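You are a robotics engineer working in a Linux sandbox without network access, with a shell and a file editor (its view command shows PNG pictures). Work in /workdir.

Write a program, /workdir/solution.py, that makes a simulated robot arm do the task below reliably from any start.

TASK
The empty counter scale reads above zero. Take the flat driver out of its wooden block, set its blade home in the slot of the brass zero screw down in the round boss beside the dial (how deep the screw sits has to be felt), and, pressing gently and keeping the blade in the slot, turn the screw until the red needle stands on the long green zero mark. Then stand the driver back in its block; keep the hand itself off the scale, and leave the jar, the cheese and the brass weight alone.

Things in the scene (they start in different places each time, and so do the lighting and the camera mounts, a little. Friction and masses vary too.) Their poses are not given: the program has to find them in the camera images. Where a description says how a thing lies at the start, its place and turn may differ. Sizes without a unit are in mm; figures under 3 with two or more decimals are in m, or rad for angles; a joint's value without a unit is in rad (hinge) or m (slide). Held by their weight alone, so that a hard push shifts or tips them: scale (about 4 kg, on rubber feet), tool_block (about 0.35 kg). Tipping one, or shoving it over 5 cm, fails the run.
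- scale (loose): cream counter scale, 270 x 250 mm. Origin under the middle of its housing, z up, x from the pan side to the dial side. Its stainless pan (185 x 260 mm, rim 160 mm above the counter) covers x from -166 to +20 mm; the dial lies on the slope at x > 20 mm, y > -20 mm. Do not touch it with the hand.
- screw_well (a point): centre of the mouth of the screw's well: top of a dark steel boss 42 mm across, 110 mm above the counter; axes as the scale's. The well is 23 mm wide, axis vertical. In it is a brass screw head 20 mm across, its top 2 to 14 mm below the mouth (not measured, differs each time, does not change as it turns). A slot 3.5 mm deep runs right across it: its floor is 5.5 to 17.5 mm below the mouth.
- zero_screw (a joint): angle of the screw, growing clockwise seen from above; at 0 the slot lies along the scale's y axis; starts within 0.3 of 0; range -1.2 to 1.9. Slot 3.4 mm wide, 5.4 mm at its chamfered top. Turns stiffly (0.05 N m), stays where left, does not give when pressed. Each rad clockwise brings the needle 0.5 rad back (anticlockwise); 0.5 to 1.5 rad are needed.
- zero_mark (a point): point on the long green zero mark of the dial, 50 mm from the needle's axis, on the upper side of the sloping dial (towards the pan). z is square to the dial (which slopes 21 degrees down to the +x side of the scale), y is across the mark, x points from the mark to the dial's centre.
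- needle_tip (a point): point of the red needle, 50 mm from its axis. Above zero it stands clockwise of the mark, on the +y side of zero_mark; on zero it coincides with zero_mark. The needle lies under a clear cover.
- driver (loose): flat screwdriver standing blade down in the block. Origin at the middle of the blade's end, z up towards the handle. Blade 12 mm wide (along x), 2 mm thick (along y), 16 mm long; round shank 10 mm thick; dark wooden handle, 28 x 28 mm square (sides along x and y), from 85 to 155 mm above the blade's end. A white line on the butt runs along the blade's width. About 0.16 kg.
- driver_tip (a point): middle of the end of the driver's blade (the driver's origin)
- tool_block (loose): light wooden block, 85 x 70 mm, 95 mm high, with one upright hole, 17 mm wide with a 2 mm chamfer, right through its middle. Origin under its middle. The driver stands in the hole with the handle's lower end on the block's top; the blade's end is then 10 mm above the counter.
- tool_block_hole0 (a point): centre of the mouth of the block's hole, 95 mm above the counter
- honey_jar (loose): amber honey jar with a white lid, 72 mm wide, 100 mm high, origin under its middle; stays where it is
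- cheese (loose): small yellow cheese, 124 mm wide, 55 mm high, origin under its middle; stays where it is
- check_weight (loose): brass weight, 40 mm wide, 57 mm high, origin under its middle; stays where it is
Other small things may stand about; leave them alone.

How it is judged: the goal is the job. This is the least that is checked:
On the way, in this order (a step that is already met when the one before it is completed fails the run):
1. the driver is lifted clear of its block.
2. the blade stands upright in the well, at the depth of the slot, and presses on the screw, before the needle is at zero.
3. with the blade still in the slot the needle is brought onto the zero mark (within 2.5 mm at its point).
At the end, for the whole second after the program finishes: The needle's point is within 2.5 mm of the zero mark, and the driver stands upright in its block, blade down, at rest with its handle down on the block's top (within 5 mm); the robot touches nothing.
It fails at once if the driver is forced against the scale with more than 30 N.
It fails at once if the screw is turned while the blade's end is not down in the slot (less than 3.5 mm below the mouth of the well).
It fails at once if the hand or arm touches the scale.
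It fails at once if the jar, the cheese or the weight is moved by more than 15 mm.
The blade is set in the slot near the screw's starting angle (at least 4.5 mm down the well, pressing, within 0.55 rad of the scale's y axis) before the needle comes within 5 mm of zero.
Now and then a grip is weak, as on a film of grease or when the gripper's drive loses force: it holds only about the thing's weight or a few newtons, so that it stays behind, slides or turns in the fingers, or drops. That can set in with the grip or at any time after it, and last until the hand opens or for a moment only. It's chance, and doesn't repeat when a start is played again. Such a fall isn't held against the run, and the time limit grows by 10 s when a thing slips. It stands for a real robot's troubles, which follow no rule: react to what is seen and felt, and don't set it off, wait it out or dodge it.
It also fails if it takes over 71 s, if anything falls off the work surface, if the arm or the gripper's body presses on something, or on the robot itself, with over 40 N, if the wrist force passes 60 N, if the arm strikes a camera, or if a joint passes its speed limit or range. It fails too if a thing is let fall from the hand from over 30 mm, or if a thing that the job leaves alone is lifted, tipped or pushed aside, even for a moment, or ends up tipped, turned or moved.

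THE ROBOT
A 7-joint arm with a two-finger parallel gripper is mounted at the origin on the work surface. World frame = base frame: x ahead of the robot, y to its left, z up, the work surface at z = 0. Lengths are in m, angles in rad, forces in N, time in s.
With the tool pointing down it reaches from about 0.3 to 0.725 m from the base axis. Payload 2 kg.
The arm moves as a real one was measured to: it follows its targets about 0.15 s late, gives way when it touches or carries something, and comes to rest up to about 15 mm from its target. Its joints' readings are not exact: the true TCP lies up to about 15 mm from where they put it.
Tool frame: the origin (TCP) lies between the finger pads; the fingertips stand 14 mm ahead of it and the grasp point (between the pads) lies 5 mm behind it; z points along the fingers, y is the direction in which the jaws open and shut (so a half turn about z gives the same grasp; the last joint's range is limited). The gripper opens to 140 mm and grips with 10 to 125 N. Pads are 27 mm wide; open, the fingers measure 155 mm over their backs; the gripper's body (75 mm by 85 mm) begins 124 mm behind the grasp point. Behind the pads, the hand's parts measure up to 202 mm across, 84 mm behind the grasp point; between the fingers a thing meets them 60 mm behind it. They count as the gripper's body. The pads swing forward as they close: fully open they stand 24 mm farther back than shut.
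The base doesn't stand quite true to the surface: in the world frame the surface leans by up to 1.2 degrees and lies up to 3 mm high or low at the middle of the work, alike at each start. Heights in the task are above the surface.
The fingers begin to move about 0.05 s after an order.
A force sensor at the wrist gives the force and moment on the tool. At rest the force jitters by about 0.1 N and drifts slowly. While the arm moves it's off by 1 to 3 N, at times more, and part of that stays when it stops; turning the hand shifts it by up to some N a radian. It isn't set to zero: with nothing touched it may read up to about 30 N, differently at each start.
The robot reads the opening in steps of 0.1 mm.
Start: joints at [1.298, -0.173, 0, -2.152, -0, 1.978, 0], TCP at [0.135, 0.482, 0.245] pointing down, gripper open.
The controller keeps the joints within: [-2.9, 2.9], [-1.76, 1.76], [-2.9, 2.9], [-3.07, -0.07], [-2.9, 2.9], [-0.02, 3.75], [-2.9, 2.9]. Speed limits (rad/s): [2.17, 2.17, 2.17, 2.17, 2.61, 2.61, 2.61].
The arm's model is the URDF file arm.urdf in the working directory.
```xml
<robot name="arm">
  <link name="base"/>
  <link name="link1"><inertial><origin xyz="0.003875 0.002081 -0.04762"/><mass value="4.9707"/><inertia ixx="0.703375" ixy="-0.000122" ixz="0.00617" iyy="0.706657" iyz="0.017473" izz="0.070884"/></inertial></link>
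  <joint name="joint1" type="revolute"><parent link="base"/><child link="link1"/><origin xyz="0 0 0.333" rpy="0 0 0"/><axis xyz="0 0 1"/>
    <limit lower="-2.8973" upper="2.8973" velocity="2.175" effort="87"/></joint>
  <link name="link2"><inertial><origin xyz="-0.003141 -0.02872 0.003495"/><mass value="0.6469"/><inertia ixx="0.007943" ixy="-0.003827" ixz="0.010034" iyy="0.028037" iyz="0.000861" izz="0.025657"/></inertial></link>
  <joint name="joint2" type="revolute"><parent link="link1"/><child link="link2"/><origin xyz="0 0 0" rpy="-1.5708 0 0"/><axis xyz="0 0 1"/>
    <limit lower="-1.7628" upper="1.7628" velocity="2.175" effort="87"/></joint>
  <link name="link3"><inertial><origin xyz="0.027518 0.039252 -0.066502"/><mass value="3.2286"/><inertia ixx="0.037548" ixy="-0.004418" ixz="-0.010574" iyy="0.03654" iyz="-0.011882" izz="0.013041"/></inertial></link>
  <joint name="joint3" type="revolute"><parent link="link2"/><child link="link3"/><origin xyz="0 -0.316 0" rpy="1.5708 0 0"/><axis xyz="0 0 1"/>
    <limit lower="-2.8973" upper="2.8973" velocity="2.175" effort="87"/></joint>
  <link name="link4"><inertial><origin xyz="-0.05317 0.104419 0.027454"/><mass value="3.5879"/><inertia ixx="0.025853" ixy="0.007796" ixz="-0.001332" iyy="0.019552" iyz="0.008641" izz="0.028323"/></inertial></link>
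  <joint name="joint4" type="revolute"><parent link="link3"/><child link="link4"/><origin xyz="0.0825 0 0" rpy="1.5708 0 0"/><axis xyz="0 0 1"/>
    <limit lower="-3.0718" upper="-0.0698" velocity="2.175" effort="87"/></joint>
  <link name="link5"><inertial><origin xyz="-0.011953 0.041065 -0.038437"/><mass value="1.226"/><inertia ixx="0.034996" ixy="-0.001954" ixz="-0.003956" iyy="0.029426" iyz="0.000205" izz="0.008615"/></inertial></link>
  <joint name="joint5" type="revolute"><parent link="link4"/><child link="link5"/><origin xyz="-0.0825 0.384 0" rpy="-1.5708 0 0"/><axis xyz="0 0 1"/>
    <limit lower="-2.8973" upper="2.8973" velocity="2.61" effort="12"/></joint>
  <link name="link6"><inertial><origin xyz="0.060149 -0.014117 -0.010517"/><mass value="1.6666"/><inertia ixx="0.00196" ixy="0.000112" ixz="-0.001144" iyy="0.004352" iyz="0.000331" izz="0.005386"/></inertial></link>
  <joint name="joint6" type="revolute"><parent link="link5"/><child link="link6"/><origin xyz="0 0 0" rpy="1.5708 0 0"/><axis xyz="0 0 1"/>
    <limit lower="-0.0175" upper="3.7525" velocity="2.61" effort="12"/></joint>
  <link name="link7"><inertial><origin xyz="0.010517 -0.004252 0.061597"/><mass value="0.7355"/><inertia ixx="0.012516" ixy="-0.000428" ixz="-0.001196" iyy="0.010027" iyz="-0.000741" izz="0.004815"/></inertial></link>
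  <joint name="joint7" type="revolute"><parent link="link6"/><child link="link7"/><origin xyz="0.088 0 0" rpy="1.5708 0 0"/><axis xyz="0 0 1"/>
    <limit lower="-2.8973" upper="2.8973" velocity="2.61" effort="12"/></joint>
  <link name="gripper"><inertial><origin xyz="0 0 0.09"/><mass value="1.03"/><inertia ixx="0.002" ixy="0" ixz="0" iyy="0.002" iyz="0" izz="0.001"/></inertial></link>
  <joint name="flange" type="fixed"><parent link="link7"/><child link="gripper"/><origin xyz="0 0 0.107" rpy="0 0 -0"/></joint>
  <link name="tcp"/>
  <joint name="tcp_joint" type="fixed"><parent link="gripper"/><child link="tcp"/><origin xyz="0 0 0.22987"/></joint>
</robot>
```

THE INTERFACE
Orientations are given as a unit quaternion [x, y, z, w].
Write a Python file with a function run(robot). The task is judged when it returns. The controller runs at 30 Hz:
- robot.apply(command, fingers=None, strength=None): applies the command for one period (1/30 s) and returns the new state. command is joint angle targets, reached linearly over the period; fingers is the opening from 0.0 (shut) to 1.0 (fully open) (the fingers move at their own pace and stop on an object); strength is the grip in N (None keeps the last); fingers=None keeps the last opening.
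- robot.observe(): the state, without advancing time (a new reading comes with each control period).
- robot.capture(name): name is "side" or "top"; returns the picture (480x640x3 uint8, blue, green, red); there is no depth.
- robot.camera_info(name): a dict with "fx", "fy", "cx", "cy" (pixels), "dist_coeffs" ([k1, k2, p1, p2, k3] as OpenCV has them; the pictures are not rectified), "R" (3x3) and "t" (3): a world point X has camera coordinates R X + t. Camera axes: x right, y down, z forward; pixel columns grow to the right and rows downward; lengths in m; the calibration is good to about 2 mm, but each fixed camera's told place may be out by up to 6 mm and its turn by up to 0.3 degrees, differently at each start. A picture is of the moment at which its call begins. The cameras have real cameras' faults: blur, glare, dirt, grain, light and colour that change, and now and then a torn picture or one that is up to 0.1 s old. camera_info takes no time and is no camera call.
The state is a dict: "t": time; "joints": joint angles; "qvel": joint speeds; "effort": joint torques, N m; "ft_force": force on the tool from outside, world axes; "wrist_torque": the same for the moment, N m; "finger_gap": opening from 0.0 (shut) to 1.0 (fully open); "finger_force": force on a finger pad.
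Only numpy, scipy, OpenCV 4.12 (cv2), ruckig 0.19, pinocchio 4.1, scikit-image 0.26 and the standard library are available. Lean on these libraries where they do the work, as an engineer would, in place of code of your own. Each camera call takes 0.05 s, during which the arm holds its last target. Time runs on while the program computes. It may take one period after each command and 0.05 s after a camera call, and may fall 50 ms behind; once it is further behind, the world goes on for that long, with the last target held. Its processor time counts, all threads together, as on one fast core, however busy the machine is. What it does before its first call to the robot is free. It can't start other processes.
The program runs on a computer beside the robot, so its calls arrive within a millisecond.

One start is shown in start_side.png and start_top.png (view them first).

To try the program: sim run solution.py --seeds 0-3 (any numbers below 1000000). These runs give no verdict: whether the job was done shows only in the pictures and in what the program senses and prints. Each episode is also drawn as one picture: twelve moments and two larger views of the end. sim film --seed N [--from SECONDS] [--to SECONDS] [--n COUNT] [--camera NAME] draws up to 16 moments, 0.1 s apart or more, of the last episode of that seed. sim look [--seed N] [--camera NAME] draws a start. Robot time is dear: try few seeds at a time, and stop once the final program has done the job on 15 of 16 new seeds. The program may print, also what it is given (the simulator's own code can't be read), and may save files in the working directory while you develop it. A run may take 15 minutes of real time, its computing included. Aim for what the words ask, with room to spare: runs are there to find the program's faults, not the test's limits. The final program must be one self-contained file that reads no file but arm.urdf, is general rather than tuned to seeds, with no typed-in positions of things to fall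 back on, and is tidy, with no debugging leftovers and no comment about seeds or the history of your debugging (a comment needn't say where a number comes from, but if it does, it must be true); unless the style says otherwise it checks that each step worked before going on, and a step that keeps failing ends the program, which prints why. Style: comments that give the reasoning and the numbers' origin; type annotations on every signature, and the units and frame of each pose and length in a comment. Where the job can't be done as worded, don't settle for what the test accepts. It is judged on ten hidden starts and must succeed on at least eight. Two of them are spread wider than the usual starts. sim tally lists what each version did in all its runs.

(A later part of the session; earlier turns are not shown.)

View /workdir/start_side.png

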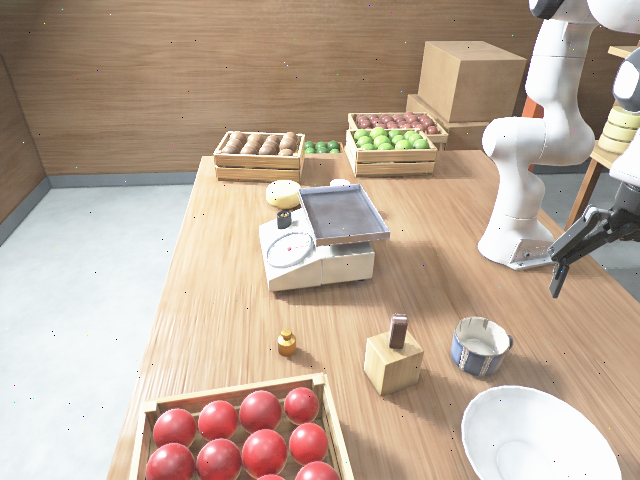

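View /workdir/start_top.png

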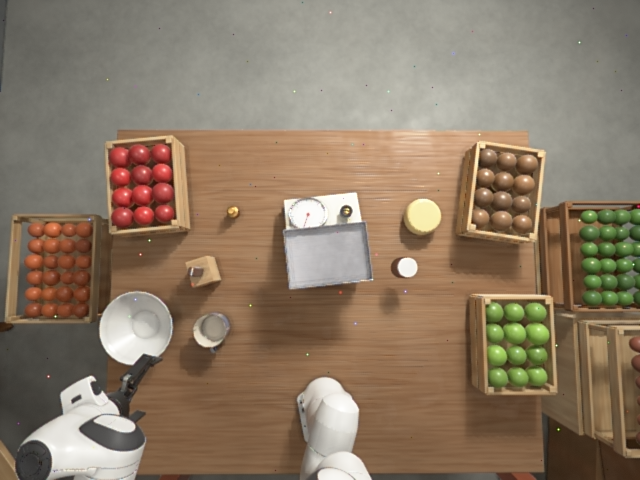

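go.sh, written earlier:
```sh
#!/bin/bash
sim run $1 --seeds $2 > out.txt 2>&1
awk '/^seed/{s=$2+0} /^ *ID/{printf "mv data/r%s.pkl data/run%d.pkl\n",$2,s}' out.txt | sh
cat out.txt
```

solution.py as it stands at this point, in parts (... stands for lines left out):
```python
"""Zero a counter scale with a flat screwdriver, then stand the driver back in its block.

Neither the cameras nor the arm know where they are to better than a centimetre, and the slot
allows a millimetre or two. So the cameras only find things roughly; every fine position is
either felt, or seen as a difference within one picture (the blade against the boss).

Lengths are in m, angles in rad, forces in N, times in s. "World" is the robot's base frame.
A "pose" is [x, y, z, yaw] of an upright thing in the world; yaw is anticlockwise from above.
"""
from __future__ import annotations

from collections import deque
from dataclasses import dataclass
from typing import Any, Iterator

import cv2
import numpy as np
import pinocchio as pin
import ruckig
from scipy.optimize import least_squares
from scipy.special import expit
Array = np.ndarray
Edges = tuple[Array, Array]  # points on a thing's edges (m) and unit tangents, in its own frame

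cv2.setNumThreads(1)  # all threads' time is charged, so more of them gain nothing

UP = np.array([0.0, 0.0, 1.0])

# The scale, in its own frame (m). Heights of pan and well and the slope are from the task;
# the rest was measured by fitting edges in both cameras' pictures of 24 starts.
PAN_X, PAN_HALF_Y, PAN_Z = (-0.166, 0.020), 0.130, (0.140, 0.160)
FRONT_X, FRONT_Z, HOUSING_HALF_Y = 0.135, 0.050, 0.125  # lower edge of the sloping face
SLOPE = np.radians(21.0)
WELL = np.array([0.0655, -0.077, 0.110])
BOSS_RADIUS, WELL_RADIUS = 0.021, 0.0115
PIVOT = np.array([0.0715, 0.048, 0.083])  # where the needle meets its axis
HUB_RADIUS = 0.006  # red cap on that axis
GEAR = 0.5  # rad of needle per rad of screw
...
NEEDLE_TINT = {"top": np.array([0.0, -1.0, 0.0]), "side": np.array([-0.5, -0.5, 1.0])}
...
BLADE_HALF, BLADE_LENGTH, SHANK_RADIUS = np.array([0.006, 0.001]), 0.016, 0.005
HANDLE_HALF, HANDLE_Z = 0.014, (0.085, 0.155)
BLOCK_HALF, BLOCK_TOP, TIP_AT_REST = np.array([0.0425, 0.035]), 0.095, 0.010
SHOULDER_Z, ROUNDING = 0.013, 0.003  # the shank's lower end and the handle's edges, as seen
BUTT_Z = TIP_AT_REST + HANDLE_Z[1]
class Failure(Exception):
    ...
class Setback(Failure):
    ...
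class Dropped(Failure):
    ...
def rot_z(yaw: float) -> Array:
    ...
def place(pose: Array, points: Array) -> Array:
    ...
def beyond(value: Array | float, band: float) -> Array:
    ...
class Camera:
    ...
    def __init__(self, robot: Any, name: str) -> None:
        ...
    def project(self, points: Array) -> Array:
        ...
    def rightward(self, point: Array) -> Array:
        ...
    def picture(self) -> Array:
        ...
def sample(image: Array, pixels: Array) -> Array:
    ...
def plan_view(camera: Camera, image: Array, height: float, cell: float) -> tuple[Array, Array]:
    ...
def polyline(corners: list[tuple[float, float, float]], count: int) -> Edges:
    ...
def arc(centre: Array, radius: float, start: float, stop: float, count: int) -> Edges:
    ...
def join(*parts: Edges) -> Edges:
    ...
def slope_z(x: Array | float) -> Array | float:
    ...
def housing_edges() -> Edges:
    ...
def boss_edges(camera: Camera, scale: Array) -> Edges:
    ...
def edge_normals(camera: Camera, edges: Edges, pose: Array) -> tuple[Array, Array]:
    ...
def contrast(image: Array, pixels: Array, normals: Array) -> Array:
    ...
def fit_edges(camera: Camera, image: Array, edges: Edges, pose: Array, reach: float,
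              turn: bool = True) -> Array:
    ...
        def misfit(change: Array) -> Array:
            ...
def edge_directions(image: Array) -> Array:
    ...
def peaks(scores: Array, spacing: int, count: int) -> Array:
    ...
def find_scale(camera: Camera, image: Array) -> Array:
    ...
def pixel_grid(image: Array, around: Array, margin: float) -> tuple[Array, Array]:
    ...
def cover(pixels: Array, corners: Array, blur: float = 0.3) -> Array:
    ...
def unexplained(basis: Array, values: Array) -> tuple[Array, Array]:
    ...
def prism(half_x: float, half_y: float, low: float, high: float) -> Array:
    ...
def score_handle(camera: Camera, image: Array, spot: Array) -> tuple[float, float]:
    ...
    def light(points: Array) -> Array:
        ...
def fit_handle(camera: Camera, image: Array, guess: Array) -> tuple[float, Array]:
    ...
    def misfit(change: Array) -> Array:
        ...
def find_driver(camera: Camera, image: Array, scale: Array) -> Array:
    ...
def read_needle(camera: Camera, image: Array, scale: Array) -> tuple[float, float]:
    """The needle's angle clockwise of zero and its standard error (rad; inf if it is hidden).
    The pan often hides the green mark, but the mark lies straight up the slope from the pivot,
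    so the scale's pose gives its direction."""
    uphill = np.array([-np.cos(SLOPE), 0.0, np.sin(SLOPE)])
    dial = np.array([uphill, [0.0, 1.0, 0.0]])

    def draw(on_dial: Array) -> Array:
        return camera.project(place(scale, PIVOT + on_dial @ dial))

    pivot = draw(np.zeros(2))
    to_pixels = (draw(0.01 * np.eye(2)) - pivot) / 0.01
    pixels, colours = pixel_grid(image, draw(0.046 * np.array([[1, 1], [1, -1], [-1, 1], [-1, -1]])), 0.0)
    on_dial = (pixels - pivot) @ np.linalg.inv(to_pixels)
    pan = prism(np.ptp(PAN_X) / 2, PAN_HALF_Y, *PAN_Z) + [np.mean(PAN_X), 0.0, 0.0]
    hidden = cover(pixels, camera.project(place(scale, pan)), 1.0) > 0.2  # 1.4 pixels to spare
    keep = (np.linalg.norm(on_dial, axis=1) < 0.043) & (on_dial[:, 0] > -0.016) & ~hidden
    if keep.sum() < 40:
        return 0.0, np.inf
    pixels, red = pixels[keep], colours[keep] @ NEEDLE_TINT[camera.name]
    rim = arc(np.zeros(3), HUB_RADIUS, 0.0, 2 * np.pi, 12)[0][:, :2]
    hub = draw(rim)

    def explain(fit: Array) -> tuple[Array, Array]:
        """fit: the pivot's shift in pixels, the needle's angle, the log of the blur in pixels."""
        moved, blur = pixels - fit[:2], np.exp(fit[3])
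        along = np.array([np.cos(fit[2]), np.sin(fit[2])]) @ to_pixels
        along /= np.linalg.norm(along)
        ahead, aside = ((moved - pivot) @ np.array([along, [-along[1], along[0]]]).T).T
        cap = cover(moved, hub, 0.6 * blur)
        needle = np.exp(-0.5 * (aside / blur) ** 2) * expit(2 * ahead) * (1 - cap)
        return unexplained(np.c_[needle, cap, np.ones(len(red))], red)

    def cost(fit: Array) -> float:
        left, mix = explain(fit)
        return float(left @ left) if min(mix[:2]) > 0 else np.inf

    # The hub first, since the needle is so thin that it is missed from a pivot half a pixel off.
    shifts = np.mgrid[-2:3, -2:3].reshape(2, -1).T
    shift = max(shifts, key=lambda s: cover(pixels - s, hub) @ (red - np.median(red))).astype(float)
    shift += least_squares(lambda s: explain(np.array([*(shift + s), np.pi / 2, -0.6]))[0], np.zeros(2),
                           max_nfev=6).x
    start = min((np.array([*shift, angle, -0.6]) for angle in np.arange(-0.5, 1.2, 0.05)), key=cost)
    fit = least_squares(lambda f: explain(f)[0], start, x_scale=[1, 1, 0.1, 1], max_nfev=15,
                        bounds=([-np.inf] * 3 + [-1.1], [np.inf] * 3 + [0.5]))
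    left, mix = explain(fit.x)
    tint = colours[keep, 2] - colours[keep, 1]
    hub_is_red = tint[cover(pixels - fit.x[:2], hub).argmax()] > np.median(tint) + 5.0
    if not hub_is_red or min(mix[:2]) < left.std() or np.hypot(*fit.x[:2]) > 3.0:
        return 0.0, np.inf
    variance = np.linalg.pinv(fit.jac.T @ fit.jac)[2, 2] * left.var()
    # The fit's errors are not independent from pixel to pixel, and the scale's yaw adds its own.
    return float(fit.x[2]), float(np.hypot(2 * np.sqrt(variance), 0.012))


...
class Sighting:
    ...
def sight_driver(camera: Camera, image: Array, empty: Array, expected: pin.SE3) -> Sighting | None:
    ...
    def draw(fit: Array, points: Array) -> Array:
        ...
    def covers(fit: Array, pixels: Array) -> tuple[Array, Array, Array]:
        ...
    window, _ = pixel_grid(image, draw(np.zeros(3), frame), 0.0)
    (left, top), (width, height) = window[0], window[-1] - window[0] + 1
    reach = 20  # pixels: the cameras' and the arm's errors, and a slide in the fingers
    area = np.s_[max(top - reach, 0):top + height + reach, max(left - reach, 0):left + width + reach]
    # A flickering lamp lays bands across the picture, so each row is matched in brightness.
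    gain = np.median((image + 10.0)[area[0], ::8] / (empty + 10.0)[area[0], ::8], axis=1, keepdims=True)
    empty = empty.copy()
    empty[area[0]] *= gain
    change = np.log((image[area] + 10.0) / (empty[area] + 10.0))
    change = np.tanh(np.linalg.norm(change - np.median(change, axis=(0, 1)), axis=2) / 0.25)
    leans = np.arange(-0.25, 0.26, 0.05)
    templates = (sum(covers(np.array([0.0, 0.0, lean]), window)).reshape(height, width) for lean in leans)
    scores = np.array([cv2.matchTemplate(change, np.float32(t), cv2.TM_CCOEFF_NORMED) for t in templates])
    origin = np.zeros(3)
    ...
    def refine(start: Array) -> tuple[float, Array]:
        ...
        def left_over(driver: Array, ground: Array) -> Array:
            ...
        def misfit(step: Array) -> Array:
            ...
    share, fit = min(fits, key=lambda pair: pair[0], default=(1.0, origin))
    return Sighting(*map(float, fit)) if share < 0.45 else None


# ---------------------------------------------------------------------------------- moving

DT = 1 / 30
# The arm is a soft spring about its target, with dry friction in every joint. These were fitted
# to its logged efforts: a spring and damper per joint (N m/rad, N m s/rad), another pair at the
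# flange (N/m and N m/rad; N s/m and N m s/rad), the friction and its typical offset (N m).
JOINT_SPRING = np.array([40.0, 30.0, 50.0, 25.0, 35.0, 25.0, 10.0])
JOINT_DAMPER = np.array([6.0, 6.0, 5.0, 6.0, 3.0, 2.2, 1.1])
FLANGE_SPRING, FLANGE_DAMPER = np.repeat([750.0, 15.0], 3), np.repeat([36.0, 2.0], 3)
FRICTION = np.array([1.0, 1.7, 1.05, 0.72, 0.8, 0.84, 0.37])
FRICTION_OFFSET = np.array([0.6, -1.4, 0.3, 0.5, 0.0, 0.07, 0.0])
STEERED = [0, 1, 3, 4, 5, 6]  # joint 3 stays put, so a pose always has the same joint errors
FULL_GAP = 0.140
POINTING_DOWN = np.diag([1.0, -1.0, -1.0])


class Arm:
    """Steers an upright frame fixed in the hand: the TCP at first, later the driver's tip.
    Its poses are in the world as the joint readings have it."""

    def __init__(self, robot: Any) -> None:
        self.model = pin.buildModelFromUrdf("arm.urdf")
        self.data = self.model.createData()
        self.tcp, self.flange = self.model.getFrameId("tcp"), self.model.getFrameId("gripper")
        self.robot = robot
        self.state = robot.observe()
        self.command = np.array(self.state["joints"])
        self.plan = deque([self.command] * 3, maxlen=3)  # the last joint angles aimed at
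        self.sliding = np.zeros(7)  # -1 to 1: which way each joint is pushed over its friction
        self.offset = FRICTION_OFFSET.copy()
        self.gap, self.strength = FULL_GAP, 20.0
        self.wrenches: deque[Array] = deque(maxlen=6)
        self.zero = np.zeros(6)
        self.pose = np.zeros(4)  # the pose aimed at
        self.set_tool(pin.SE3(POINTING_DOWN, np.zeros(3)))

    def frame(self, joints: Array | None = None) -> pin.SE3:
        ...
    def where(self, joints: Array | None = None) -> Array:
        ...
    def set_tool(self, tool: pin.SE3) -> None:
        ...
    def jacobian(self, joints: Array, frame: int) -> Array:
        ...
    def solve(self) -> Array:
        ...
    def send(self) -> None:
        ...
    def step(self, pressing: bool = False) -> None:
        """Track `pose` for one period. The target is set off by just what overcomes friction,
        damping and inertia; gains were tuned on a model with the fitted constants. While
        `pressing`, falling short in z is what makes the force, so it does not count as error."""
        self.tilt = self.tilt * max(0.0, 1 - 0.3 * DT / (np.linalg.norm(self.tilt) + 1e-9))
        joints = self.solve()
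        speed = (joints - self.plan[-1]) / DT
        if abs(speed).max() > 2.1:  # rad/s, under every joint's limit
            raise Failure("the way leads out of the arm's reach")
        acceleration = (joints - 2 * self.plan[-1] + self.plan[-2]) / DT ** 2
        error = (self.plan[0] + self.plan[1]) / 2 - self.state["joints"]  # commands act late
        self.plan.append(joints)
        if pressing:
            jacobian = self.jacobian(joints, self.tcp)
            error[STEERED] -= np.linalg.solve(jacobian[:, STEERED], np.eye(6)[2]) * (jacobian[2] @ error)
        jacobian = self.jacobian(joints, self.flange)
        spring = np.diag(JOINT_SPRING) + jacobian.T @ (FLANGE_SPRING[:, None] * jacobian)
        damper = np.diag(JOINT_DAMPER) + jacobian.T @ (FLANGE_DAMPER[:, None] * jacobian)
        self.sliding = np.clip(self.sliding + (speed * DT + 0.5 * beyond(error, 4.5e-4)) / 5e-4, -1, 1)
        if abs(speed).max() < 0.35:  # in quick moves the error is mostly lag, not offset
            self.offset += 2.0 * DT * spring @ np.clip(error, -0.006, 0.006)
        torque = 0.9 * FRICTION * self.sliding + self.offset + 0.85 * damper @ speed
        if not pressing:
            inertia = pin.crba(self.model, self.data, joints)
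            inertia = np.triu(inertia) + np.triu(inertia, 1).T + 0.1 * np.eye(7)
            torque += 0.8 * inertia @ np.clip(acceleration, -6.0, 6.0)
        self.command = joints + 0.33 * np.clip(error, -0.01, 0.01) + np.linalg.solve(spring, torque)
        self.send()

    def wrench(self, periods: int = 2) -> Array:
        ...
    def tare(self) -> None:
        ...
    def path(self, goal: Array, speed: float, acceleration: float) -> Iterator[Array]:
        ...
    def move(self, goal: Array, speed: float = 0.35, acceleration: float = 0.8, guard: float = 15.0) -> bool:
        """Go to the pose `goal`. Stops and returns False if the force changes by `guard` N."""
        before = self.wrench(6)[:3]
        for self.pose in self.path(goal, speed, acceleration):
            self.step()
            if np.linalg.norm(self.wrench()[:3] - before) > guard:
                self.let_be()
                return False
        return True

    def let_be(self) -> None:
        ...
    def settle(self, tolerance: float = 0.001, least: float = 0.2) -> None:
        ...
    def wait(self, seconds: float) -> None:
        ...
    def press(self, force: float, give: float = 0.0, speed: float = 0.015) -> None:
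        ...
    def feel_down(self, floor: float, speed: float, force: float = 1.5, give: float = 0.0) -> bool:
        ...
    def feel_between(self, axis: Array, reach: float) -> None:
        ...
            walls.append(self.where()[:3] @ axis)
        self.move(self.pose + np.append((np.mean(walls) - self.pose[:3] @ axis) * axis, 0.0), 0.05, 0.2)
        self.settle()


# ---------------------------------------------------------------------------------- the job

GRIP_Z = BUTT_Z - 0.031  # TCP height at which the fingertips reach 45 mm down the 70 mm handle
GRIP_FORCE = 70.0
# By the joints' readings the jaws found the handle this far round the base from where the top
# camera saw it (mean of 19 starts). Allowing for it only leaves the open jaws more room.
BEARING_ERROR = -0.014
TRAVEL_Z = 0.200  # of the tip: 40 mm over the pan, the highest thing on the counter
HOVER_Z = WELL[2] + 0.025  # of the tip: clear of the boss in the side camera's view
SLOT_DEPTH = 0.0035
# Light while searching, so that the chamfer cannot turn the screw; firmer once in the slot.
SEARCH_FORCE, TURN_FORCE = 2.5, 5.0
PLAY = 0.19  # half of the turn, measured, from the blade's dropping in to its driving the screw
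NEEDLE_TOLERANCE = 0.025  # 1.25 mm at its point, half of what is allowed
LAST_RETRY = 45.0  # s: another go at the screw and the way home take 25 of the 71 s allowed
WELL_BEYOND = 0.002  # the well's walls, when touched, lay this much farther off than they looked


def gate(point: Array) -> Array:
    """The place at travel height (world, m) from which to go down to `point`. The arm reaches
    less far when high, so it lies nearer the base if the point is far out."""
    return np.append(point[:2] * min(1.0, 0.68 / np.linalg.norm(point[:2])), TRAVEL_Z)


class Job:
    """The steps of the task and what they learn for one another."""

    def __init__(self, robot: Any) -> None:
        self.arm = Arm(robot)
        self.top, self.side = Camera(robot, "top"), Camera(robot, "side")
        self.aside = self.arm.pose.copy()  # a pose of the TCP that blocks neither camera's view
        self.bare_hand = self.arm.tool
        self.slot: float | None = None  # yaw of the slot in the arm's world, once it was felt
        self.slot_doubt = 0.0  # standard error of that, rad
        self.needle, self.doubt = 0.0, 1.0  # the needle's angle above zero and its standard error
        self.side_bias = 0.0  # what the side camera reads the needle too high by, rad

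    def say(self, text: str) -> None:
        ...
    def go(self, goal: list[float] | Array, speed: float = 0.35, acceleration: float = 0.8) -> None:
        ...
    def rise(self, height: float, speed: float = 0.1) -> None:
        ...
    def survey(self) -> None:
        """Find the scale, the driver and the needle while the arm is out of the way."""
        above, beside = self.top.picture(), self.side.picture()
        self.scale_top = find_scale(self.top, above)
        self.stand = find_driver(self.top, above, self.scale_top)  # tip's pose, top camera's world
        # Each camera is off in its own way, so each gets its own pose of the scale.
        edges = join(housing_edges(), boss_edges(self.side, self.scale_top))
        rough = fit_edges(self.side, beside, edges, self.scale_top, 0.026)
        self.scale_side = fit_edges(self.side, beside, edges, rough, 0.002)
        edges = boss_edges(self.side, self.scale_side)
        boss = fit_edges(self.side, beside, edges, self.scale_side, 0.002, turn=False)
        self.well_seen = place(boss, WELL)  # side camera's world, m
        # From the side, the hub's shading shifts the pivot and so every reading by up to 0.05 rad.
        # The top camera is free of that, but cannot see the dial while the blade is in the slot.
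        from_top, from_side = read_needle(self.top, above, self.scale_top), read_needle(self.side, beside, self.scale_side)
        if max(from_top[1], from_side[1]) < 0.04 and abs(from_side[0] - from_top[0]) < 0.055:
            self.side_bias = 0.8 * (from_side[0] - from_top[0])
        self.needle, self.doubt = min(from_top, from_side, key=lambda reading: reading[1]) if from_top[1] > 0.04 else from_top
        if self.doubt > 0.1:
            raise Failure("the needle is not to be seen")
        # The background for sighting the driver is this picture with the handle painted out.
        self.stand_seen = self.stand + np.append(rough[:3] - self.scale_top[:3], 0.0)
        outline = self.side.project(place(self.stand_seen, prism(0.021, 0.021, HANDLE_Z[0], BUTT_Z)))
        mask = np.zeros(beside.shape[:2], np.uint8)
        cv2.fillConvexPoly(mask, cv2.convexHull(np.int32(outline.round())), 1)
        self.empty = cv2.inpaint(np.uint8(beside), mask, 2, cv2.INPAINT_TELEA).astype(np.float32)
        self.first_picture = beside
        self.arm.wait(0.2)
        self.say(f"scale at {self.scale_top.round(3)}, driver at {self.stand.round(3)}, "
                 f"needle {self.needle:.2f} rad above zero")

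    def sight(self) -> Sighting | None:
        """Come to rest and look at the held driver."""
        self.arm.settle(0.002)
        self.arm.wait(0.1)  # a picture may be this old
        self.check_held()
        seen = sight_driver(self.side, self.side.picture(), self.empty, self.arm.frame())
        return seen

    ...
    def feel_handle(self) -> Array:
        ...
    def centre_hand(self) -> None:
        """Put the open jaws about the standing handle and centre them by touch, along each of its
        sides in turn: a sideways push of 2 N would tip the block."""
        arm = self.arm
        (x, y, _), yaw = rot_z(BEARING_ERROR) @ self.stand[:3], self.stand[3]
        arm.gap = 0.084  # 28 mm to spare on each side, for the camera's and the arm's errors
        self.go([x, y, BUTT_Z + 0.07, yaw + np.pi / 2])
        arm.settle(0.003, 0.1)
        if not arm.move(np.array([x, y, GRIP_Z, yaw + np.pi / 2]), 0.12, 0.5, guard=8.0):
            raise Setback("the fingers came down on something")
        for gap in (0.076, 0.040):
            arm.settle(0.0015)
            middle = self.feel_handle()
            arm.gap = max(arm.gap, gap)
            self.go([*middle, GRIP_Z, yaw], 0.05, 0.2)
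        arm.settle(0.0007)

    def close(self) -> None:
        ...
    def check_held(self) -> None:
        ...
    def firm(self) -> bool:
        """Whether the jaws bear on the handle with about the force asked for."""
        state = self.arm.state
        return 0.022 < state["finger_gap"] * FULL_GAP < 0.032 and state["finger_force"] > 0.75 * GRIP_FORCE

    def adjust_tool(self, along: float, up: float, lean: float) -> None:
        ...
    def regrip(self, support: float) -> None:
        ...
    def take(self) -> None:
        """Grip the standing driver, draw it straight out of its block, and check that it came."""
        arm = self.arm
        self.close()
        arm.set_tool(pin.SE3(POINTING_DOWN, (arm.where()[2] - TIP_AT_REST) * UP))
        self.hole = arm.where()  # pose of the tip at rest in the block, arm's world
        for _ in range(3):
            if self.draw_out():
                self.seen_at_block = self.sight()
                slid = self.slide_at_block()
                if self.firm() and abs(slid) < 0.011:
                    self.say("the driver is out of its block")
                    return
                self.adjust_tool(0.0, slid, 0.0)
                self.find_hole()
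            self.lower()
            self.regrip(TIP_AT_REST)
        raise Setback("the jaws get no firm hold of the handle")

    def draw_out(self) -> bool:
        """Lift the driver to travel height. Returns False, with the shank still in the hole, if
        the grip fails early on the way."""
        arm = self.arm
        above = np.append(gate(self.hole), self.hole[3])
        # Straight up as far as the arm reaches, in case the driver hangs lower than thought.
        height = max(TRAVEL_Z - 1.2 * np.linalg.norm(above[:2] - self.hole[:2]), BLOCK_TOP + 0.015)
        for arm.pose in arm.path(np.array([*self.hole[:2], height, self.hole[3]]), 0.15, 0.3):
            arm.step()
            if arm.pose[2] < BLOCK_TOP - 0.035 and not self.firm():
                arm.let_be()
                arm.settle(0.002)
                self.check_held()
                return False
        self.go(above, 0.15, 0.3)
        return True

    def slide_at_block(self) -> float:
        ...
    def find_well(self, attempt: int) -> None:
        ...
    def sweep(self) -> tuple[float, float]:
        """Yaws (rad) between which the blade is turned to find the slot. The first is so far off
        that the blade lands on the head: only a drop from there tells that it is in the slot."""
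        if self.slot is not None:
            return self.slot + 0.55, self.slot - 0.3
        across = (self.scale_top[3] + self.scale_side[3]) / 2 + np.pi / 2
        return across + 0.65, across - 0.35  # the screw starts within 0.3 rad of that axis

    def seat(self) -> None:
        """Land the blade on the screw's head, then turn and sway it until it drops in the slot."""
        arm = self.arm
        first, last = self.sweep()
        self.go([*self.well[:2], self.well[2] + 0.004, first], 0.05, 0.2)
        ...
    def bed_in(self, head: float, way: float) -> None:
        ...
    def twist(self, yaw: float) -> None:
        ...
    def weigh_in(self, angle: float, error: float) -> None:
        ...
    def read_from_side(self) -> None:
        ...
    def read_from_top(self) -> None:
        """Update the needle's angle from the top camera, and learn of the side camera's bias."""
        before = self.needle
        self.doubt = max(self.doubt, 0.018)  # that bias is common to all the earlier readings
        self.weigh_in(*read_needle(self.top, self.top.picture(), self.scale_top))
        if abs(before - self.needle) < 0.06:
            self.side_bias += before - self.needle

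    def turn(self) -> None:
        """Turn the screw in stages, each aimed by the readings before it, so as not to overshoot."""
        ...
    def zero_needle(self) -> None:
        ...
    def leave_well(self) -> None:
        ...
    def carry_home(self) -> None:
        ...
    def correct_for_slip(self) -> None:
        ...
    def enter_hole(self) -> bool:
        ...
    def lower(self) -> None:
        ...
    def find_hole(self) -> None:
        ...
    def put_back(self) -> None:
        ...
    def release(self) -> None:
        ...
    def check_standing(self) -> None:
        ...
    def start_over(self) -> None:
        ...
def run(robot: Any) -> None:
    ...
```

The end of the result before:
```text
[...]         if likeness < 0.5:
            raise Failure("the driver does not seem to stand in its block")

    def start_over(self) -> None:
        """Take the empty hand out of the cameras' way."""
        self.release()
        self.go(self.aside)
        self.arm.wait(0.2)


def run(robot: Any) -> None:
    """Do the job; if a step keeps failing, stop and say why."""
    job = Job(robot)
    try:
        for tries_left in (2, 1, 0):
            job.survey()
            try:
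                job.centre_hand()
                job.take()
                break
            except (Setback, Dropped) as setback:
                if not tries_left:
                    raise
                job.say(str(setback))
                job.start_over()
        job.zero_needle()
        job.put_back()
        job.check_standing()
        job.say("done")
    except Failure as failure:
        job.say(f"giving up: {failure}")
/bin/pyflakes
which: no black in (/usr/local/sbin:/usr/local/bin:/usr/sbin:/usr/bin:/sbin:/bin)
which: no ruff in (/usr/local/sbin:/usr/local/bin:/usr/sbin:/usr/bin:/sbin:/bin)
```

```bash
cd /workdir; export OMP_NUM_THREADS=1 OPENBLAS_NUM_THREADS=1; python3 - <<'E'
import pickle,glob,numpy as np
for f in sorted(glob.glob('data/run*.pkl')):
    q=np.array([l['joints'] for l in pickle.load(open(f,'rb'))['log']]);print(f[8:-4],'q7 %.3f..%.2f q4 %.2f..%.2f'%(q[:,6].min(),q[:,6].max(),q[:,3].min(),q[:,3].max()),end=' | ')
def rep(a,b):
    global s
    assert a in s,a
    s=s.replace(a,b)
s=open('solution.py').read()
rep('''        arm.gap = 0.084  # 28 mm''','''        # Of the two quarter turns, the one that keeps the last joint nearer its middle.
        crosswise = yaw + np.copysign(np.pi / 2, np.arctan2(y, x) - yaw)
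        arm.gap = 0.084  # 28 mm''')
rep("BUTT_Z + 0.07, yaw + np.pi / 2]","BUTT_Z + 0.07, crosswise]");rep("GRIP_Z, yaw + np.pi / 2]","GRIP_Z, crosswise]")
a=s.index("        if self.slot is not None:\n            return self.slot + 0.55");b=s.index("    def seat(")
s=s[:a]+'''        if self.slot is not None:
            first, last = self.slot + 0.55, self.slot - 0.3
        else:
            # The screw starts within 0.3 rad of the scale's y axis; the needle tells the rest.
            likely = self.scale_top[3] + np.pi / 2 - (self.first_needle - self.needle) / GEAR
            first, last = likely + 0.65, likely - 0.35
        x, y, _ = place(self.scale_top, WELL)
        return min(first, np.arctan2(y, x) + WRIST_RANGE - 0.05), last

'''+s[b:]
rep("FULL_GAP = 0.140\n","WRIST_RANGE = 2.87  # rad each way for joint 7, whose angle is the hand's bearing less its yaw\nFULL_GAP = 0.140  # m between the open jaws\n")
rep('''        if abs(speed).max() > 2.1:  # rad/s, under every joint's limit
''','''        if abs(speed).max() > 2.1 or abs(joints[6]) > WRIST_RANGE:  # 2.17 rad/s is the limit
''')
a=s.index("        # From the side, the hub's shading");b=s.index("        # The background for sighting")
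s=s[:a]+"        self.first_reading(above, beside)\n"+s[b:]
rep('''    def sight(self)''','''    def first_reading(self, above: Array, beside: Array) -> None:
        """Read the needle in a picture from each camera. From the side, the hub's shading shifts
        the pivot, and so every reading, by up to 0.05 rad. The top camera is free of that, but
        the arm hides the dial from it while the blade is in the slot."""
        top, top_error = read_needle(self.top, above, self.scale_top)
        side, side_error = read_needle(self.side, beside, self.scale_side)
        if max(top_error, side_error) < 0.04 and abs(side - top) < 0.055:
            self.side_bias = 0.8 * (side - top)  # the rest is put down to noise
        use_top = top_error < max(side_error, 0.04)
        self.needle, self.doubt = (top, top_error) if use_top else (side, side_error)
        if self.doubt > 0.1:
            raise Failure("the needle is not to be seen")
        self.first_needle = self.needle

    def sight(self)''')
rep('''        seen = sight_driver(self.side, self.side.picture(), self.empty, self.arm.frame())
        return seen
''','''        return sight_driver(self.side, self.side.picture(), self.empty, self.arm.frame())
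''')
rep('''            self.side_bias += before - self.needle
''','''            self.side_bias += before - self.needle
        elif abs(before - self.needle) > 0.12:
            self.slot = None  # the screw cannot have turned with the blade as counted
''')
rep('''        for arm.pose in arm.path(np.array([*self.hole[:2], height, self.hole[3]]), 0.15, 0.3):
''','''        for pose in arm.path(np.array([*self.hole[:2], height, self.hole[3]]), 0.15, 0.3):
            arm.pose = pose
''')
rep('''        for self.pose in self.path(goal, speed, acceleration):
''','''        for pose in self.path(goal, speed, acceleration):
            self.pose = pose
''')
rep("a sideways push of 2 N would tip the block","by its weight and width, about 2 N sideways would tip the block")
rep("# the rest was measured by fitting edges in both cameras' pictures of 24 starts.","# the rest was measured in both cameras' pictures of 24 starts.")
a=s.index("# The arm is a soft spring");b=s.index("JOINT_SPRING =")
s=s[:a]+'''# The arm is a soft spring about its target, with dry friction in every joint. These are rounded
# from a fit to its logged efforts (joint 5 did not move, so its values are guesses): a spring and
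# damper per joint (N m/rad, N m s/rad), another pair at the flange (N/m and N m/rad; N s/m and
# N m s/rad), and each joint's friction and its typical offset (N m).
'''+s[b:]
rep('''A "pose" is [x, y, z, yaw] of an upright thing in the world; yaw is anticlockwise from above.
''','''The "arm's world" and a "camera's world" are that frame as the joint readings or that camera
have it. A "pose" is [x, y, z, yaw] of an upright thing; yaw is anticlockwise from above.
''')
a=s.index("GRIP_Z = BUTT_Z");b=s.index("# By the joints' readings")
s=s[:a]+'''# Heights are in m in the arm's world.
GRIP_Z = BUTT_Z - 0.031  # of the TCP: the fingertips then reach 45 mm down the 70 mm handle
TRAVEL_Z = 0.200  # of the tip: 40 mm over the pan's rim
HOVER_Z = WELL[2] + 0.025  # of the tip: clear of the boss in the side camera's view
GRIP_FORCE = 70.0  # N: firm enough that pushes on the blade do not swing the driver
'''+s[b:]
rep('''TRAVEL_Z = 0.200  # of the tip: 40 mm over the pan, the highest thing on the counter
HOVER_Z = WELL[2] + 0.025  # of the tip: clear of the boss in the side camera's view
SLOT_DEPTH = 0.0035
# Light''','''SLOT_DEPTH = 0.0035  # m, from the task
# N. Light''')
rep("BEARING_ERROR = -0.014\n","BEARING_ERROR = -0.014  # rad\n")
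rep("PLAY = 0.19  # half of the turn, measured, from the blade's dropping in to its driving the screw","PLAY = 0.19  # rad: half the measured turn from the blade's dropping in to its driving the screw")
rep("NEEDLE_TOLERANCE = 0.025  # 1.25 mm","NEEDLE_TOLERANCE = 0.025  # rad: 1.25 mm")
rep("WELL_BEYOND = 0.002  # the well's walls, when touched, lay this much farther off than they looked","WELL_BEYOND = 0.002  # m: the well's walls, when touched, lay about this much beyond their look")
a=s.index("    def __init__(self, robot: Any) -> None:\n        self.arm = Arm")
s=s[:a]+'''    scale_top: Array  # pose of the scale, top camera's world
    scale_side: Array  # the same, side camera's world
    stand: Array  # pose of the standing driver's tip, top camera's world
    stand_seen: Array  # the same, side camera's world
    hole: Array  # the same, arm's world, as felt
    well_seen: Array  # middle of the well's mouth (m), side camera's world
    well: Array  # the same, arm's world
    floor: float  # z of the slot's floor (m), arm's world
    first_needle: float  # the needle's angle above zero at the start, rad
    first_picture: Array  # from the side camera, before anything was moved
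    empty: Array  # the same with the handle painted out: the background for sighting the driver
    seen_at_block: Sighting | None  # the driver just after it came out of the block

'''+s[a:]
rep("above, self.scale_top)  # tip's pose, top camera's world","above, self.scale_top)")
rep("  # side camera's world, m\n","\n");rep("        # The background for sighting the driver is this picture with the handle painted out.\n","")
rep("  # pose of the tip at rest in the block, arm's world","")
rep("the needle's angle above zero and its standard error\n","angle above zero and its standard error, rad\n")
open('solution.py','w').write(s)
E
echo; pyflakes solution.py; awk 'length>100{print NR": "$0}' solution.py
```

```text
0 q7 -2.397..0.00 q4 -2.61..-1.53 | 100 q7 -2.309..0.00 q4 -2.15..-1.43 | 101 q7 -2.422..0.00 q4 -2.15..-1.24 | 102 q7 -2.583..0.00 q4 -2.15..-1.16 | 103 q7 -2.619..0.60 q4 -2.15..-1.12 | 104 q7 -2.164..0.13 q4 -2.31..-1.44 | 105 q7 -2.362..0.00 q4 -2.15..-1.22 | 106 q7 -2.396..1.29 q4 -2.15..-1.49 | 107 q7 -2.891..0.02 q4 -2.41..-1.78 | 11 q7 -2.072..1.33 q4 -2.22..-1.82 | 13 q7 -2.258..0.00 q4 -2.15..-1.16 | 14 q7 -2.436..0.22 q4 -2.15..-1.08 | 15 q7 -2.248..0.40 q4 -2.36..-1.66 | 16 q7 -2.186..0.00 q4 -2.15..-1.12 | 19 q7 -2.243..0.21 q4 -2.15..-1.39 | 3 q7 -2.358..0.00 q4 -2.15..-1.06 | 5 q7 -2.130..0.76 q4 -2.26..-1.76 | 7 q7 -2.041..0.17 q4 -2.64..-1.27 | 8 q7 -2.445..1.15 q4 -2.37..-1.60 | 
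305:     strips = np.array([(x, y, 0.0) for y in (-0.009, 0.0, 0.009) for x in np.linspace(-0.009, 0.009, 5)])
306:     butt = light(spot + np.array([strips @ rot_z(yaw).T for yaw in yaws])).reshape(-1, 3, 5, 3).mean(2)
344:     likely = cv2.GaussianBlur(line * cv2.morphologyEx(plain, cv2.MORPH_BLACKHAT, large), (0, 0), 1.0)
372:     pixels, colours = pixel_grid(image, draw(0.046 * np.array([[1, 1], [1, -1], [-1, 1], [-1, -1]])), 0.0)
400:     shift += least_squares(lambda s: explain(np.array([*(shift + s), np.pi / 2, -0.6]))[0], np.zeros(2),
433:              np.vstack([prism(cut, cut, *HANDLE_Z), prism(full, cut, HANDLE_Z[0] + ROUNDING, HANDLE_Z[1]),
451:     area = np.s_[max(top - reach, 0):top + height + reach, max(left - reach, 0):left + width + reach]
453:     gain = np.median((image + 10.0)[area[0], ::8] / (empty + 10.0)[area[0], ::8], axis=1, keepdims=True)
459:     templates = (sum(covers(np.array([0.0, 0.0, lean]), window)).reshape(height, width) for lean in leans)
460:     scores = np.array([cv2.matchTemplate(change, np.float32(t), cv2.TM_CCOEFF_NORMED) for t in templates])
462:     to_pixels = np.array([draw(0.01 * axis, origin) - draw(origin, origin) for axis in np.eye(3)[:2]]) / 0.01
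474:             return np.concatenate([unexplained(np.c_[driver, ground * behind[:, k:k + 1]], colours[:, k])[0]
481:             shades = np.c_[blade, shank, shank * across, shank * rows, shank * rows ** 2, handle, handle * across]
491:         fits.append(refine(np.append(shift @ np.linalg.inv(to_pixels), leans[scores[:, row, column].argmax()])))
538:         pin.framesForwardKinematics(self.model, self.data, self.state["joints"] if joints is None else joints)
555:         return pin.computeFrameJacobian(self.model, self.data, joints, frame, pin.LOCAL_WORLD_ALIGNED)
559:         goal = pin.SE3(pin.exp3(self.tilt) @ rot_z(self.pose[3]), self.pose[:3]) * self.tool.inverse()
563:             error = np.r_[goal.translation - now.translation, pin.log3(goal.rotation @ now.rotation.T)]
565:             joints[STEERED] += np.linalg.solve(jacobian.T @ jacobian + 1e-5 * np.eye(6), jacobian.T @ error)
587:             error[STEERED] -= np.linalg.solve(jacobian[:, STEERED], np.eye(6)[2]) * (jacobian[2] @ error)
591:         self.sliding = np.clip(self.sliding + (speed * DT + 0.5 * beyond(error, 4.5e-4)) / 5e-4, -1, 1)
626:     def move(self, goal: Array, speed: float = 0.35, acceleration: float = 0.8, guard: float = 15.0) -> bool:
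644:         """Wait `least` s, then until the arm rests within `tolerance` m of its aim (1 s at most)."""
691:         self.move(self.pose + np.append((np.mean(walls) - self.pose[:3] @ axis) * axis, 0.0), 0.05, 0.2)
776:         outline = self.side.project(place(self.stand_seen, prism(0.021, 0.021, HANDLE_Z[0], BUTT_Z)))
826:                 push += moment  # the handle gives way in jerks, so one reading may not tell the side
867:         return 0.022 < state["finger_gap"] * FULL_GAP < 0.032 and state["finger_force"] > 0.75 * GRIP_FORCE
1046:         self.say(f"the blade is in the slot, {(self.well[2] - self.floor) * 1e3:.1f} mm down the well")
1102:         """Turn the screw in stages, each aimed by the readings before it, so as not to overshoot."""
1171:             self.adjust_tool(gain * (now.right - then.right), now.up - then.up, gain * (now.lean - then.lean))
1234:         likeness = cv2.matchTemplate(now, self.first_picture[top:bottom, left:right], cv2.TM_CCOEFF_NORMED).max()
```

```bash
cd /workdir; export OMP_NUM_THREADS=1 OPENBLAS_NUM_THREADS=1; python3 - <<'E'
s=open('solution.py').read()
def rep(a,b):
    global s
    assert s.count(a)==1,a
    s=s.replace(a,b)
rep("    strips = np.array([(x, y, 0.0) for y in (-0.009, 0.0, 0.009) for x in np.linspace(-0.009, 0.009, 5)])","    strips = np.array([(x, y, 0.0) for y in (-0.009, 0.0, 0.009)  # flank, line, flank\n                       for x in np.linspace(-0.009, 0.009, 5)])")
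rep("for yaw in yaws])).reshape(-1, 3, 5, 3).mean(2)","for yaw in yaws]))\n    butt = butt.reshape(-1, 3, 5, 3).mean(2)")
rep("    likely = cv2.GaussianBlur(line * cv2.morphologyEx(plain, cv2.MORPH_BLACKHAT, large), (0, 0), 1.0)","    dark = cv2.morphologyEx(plain, cv2.MORPH_BLACKHAT, large)\n    likely = cv2.GaussianBlur(line * dark, (0, 0), 1.0)")
rep("    pixels, colours = pixel_grid(image, draw(0.046 * np.array([[1, 1], [1, -1], [-1, 1], [-1, -1]])), 0.0)","    pixels, colours = pixel_grid(image, draw(prism(0.046, 0.046, 0.0, 0.0)[:, :2]), 0.0)")
rep("[0], np.zeros(2),\n                           max_nfev=6)","[0],\n                           np.zeros(2), max_nfev=6)")
rep("np.vstack([prism(cut, cut, *HANDLE_Z), prism(full","np.vstack([prism(cut, cut, *HANDLE_Z),\n                        prism(full")
rep("top + height + reach, max(left","top + height + reach,\n                 max(left")
rep("    gain = np.median((image + 10.0)[area[0], ::8] / (empty + 10.0)[area[0], ::8], axis=1, keepdims=True)","    ratio = (image[area[0], ::8] + 10.0) / (empty[area[0], ::8] + 10.0)")
rep("empty[area[0]] *= gain","empty[area[0]] *= np.median(ratio, axis=1, keepdims=True)")
rep("reshape(height, width) for lean in leans)","reshape(height, width)\n                 for lean in leans)")
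rep("cv2.TM_CCOEFF_NORMED) for t in templates])","cv2.TM_CCOEFF_NORMED)\n                       for t in templates])")
rep("draw(origin, origin) for axis in","draw(origin, origin)\n                          for axis in")
rep("return np.concatenate([unexplained(np.c_[driver, ground * behind[:, k:k + 1]], colours[:, k])[0]\n                                   for k in range(3)])","return np.concatenate([\n                unexplained(np.c_[driver, ground * behind[:, k:k + 1]], colours[:, k])[0]\n                for k in range(3)])")
rep("shank * rows ** 2, handle, handle * across]","shank * rows ** 2,\n                           handle, handle * across]")
rep("        fits.append(refine(np.append(shift @ np.linalg.inv(to_pixels), leans[scores[:, row, column].argmax()])))","        lean = leans[scores[:, row, column].argmax()]\n        fits.append(refine(np.append(shift @ np.linalg.inv(to_pixels), lean)))")
rep('''        pin.framesForwardKinematics(self.model, self.data, self.state["joints"] if joints is None else joints)''','''        joints = self.state["joints"] if joints is None else joints
        pin.framesForwardKinematics(self.model, self.data, joints)''')
rep("joints, frame, pin.LOCAL_WORLD_ALIGNED)","joints, frame,\n                                        pin.LOCAL_WORLD_ALIGNED)")
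rep("        goal = pin.SE3(pin.exp3(self.tilt) @ rot_z(self.pose[3]), self.pose[:3]) * self.tool.inverse()","        aim = pin.SE3(pin.exp3(self.tilt) @ rot_z(self.pose[3]), self.pose[:3])\n        goal = aim * self.tool.inverse()")
rep("now.translation, pin.log3(goal","now.translation,\n                          pin.log3(goal")
rep("1e-5 * np.eye(6), jacobian.T @ error)","1e-5 * np.eye(6),\n                                               jacobian.T @ error)")
rep("            error[STEERED] -= np.linalg.solve(jacobian[:, STEERED], np.eye(6)[2]) * (jacobian[2] @ error)","            upward = np.linalg.solve(jacobian[:, STEERED], np.eye(6)[2])\n            error[STEERED] -= upward * (jacobian[2] @ error)")
rep("        self.sliding = np.clip(self.sliding + (speed * DT + 0.5 * beyond(error, 4.5e-4)) / 5e-4, -1, 1)","        wanted = speed * DT + 0.5 * beyond(error, 4.5e-4)  # rad; 0.5 mrad of it calls for full push\n        self.sliding = np.clip(self.sliding + wanted / 5e-4, -1, 1)")
rep("acceleration: float = 0.8, guard: float = 15.0)","acceleration: float = 0.8,\n             guard: float = 15.0)")
rep("then until the arm rests within `tolerance` m of its aim (1 s at most).","then until the arm is within `tolerance` m of its aim (1 s at most).")
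rep("        self.move(self.pose + np.append((np.mean(walls) - self.pose[:3] @ axis) * axis, 0.0), 0.05, 0.2)","        to_middle = (np.mean(walls) - self.pose[:3] @ axis) * axis\n        self.move(self.pose + np.append(to_middle, 0.0), 0.05, 0.2)")
rep("        outline = self.side.project(place(self.stand_seen, prism(0.021, 0.021, HANDLE_Z[0], BUTT_Z)))","        handle = prism(0.021, 0.021, HANDLE_Z[0], HANDLE_Z[1] + 0.010)  # with room for error\n        outline = self.side.project(place(self.stand_seen, handle))")
rep("# the handle gives way in jerks, so one reading may not tell the side","# the handle gives way in jerks: one reading may not tell the side")
rep('''        state = self.arm.state
        return 0.022 < state["finger_gap"] * FULL_GAP < 0.032 and state["finger_force"] > 0.75 * GRIP_FORCE''','''        gap, force = self.arm.state["finger_gap"] * FULL_GAP, self.arm.state["finger_force"]
        return 0.022 < gap < 0.032 and force > 0.75 * GRIP_FORCE''')
rep('''        self.say(f"the blade is in the slot, {(self.well[2] - self.floor) * 1e3:.1f} mm down the well")''','''        depth = self.well[2] - self.floor
        self.say(f"the blade is in the slot, {depth * 1e3:.1f} mm down the well")''')
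rep("each aimed by the readings before it, so as not to overshoot.","each aimed by the readings so far, so as not to overshoot.")
rep("now.up - then.up, gain * (now.lean","now.up - then.up,\n                             gain * (now.lean")
rep('''        likeness = cv2.matchTemplate(now, self.first_picture[top:bottom, left:right], cv2.TM_CCOEFF_NORMED).max()
        if likeness < 0.5:''','''        then = self.first_picture[top:bottom, left:right]
        if cv2.matchTemplate(now, then, cv2.TM_CCOEFF_NORMED).max() < 0.5:''')
open('solution.py','w').write(s)
E
pyflakes solution.py; awk 'length>100{print NR": "$0}' solution.py
cat > mk.sh <<'E'
(cat solution.py; cat rec.py; cat <<'F'
_run=run
def run(robot):
    r=Rec(robot)
    try: _run(r)
    finally: r.save()
F
) > dev.py
E
sh mk.sh; rm p1.py p2.py p3.py; sed "s/S\['n'\]<45: S\['n'\]+=1;loose=j.arm.pose\[2\]<.06/S['n']<45: S['n']+=1;loose=j.arm.pose[2]<.09/; s/0.0283\/.14/0.031\/.14/" faults.txt | cat dev.py - > dev_f.py; ./go.sh dev_f.py 3,107 | grep -v -e drawn -e ID;  python3 - <<'E'
import pickle,numpy as np
q=np.array([l['joints'] for l in pickle.load(open('data/run107.pkl','rb'))['log']]);print(q[:,6].min(),q[:,6].max())
E
```

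```text
seed 3: ran (66.1 s, 0.92 s of it while the program computed)
  peaks (forces smoothed over 0.04 s; joint_speed as a share of its limit): {'wrist_N': 4.7, 'joint_speed': 0.57}
  printed:
      0.8 s  scale at [0.491 0.034 0.    0.045], driver at [ 0.591 -0.401  0.01   0.134], needle 0.48 rad above zero
     15.2 s  the driver is no longer in the hand
     20.9 s  scale at [0.491 0.034 0.    0.044], driver at [ 0.59  -0.401  0.01   0.125], needle 0.48 rad above zero
     35.5 s  the driver is out of its block
     48.3 s  the blade is in the slot, 14.3 mm down the well
     57.5 s  the needle stands +0.1 mm from the mark
     64.7 s  done
seed 107: ran (44.97 s, 0.58 s of it while the program computed)
  peaks (forces smoothed over 0.04 s; joint_speed as a share of its limit): {'wrist_N': 5.09, 'joint_speed': 0.57}
  printed:
      0.8 s  scale at [0.485 0.032 0.    0.121], driver at [ 0.336 -0.34   0.01   0.652], needle 0.47 rad above zero
     14.2 s  the driver is out of its block
     27.4 s  the blade is in the slot, 6.3 mm down the well
     36.6 s  the needle stands -0.1 mm from the mark
     43.4 s  done
2 run
-2.420440774659627 0.11453145384173921
```

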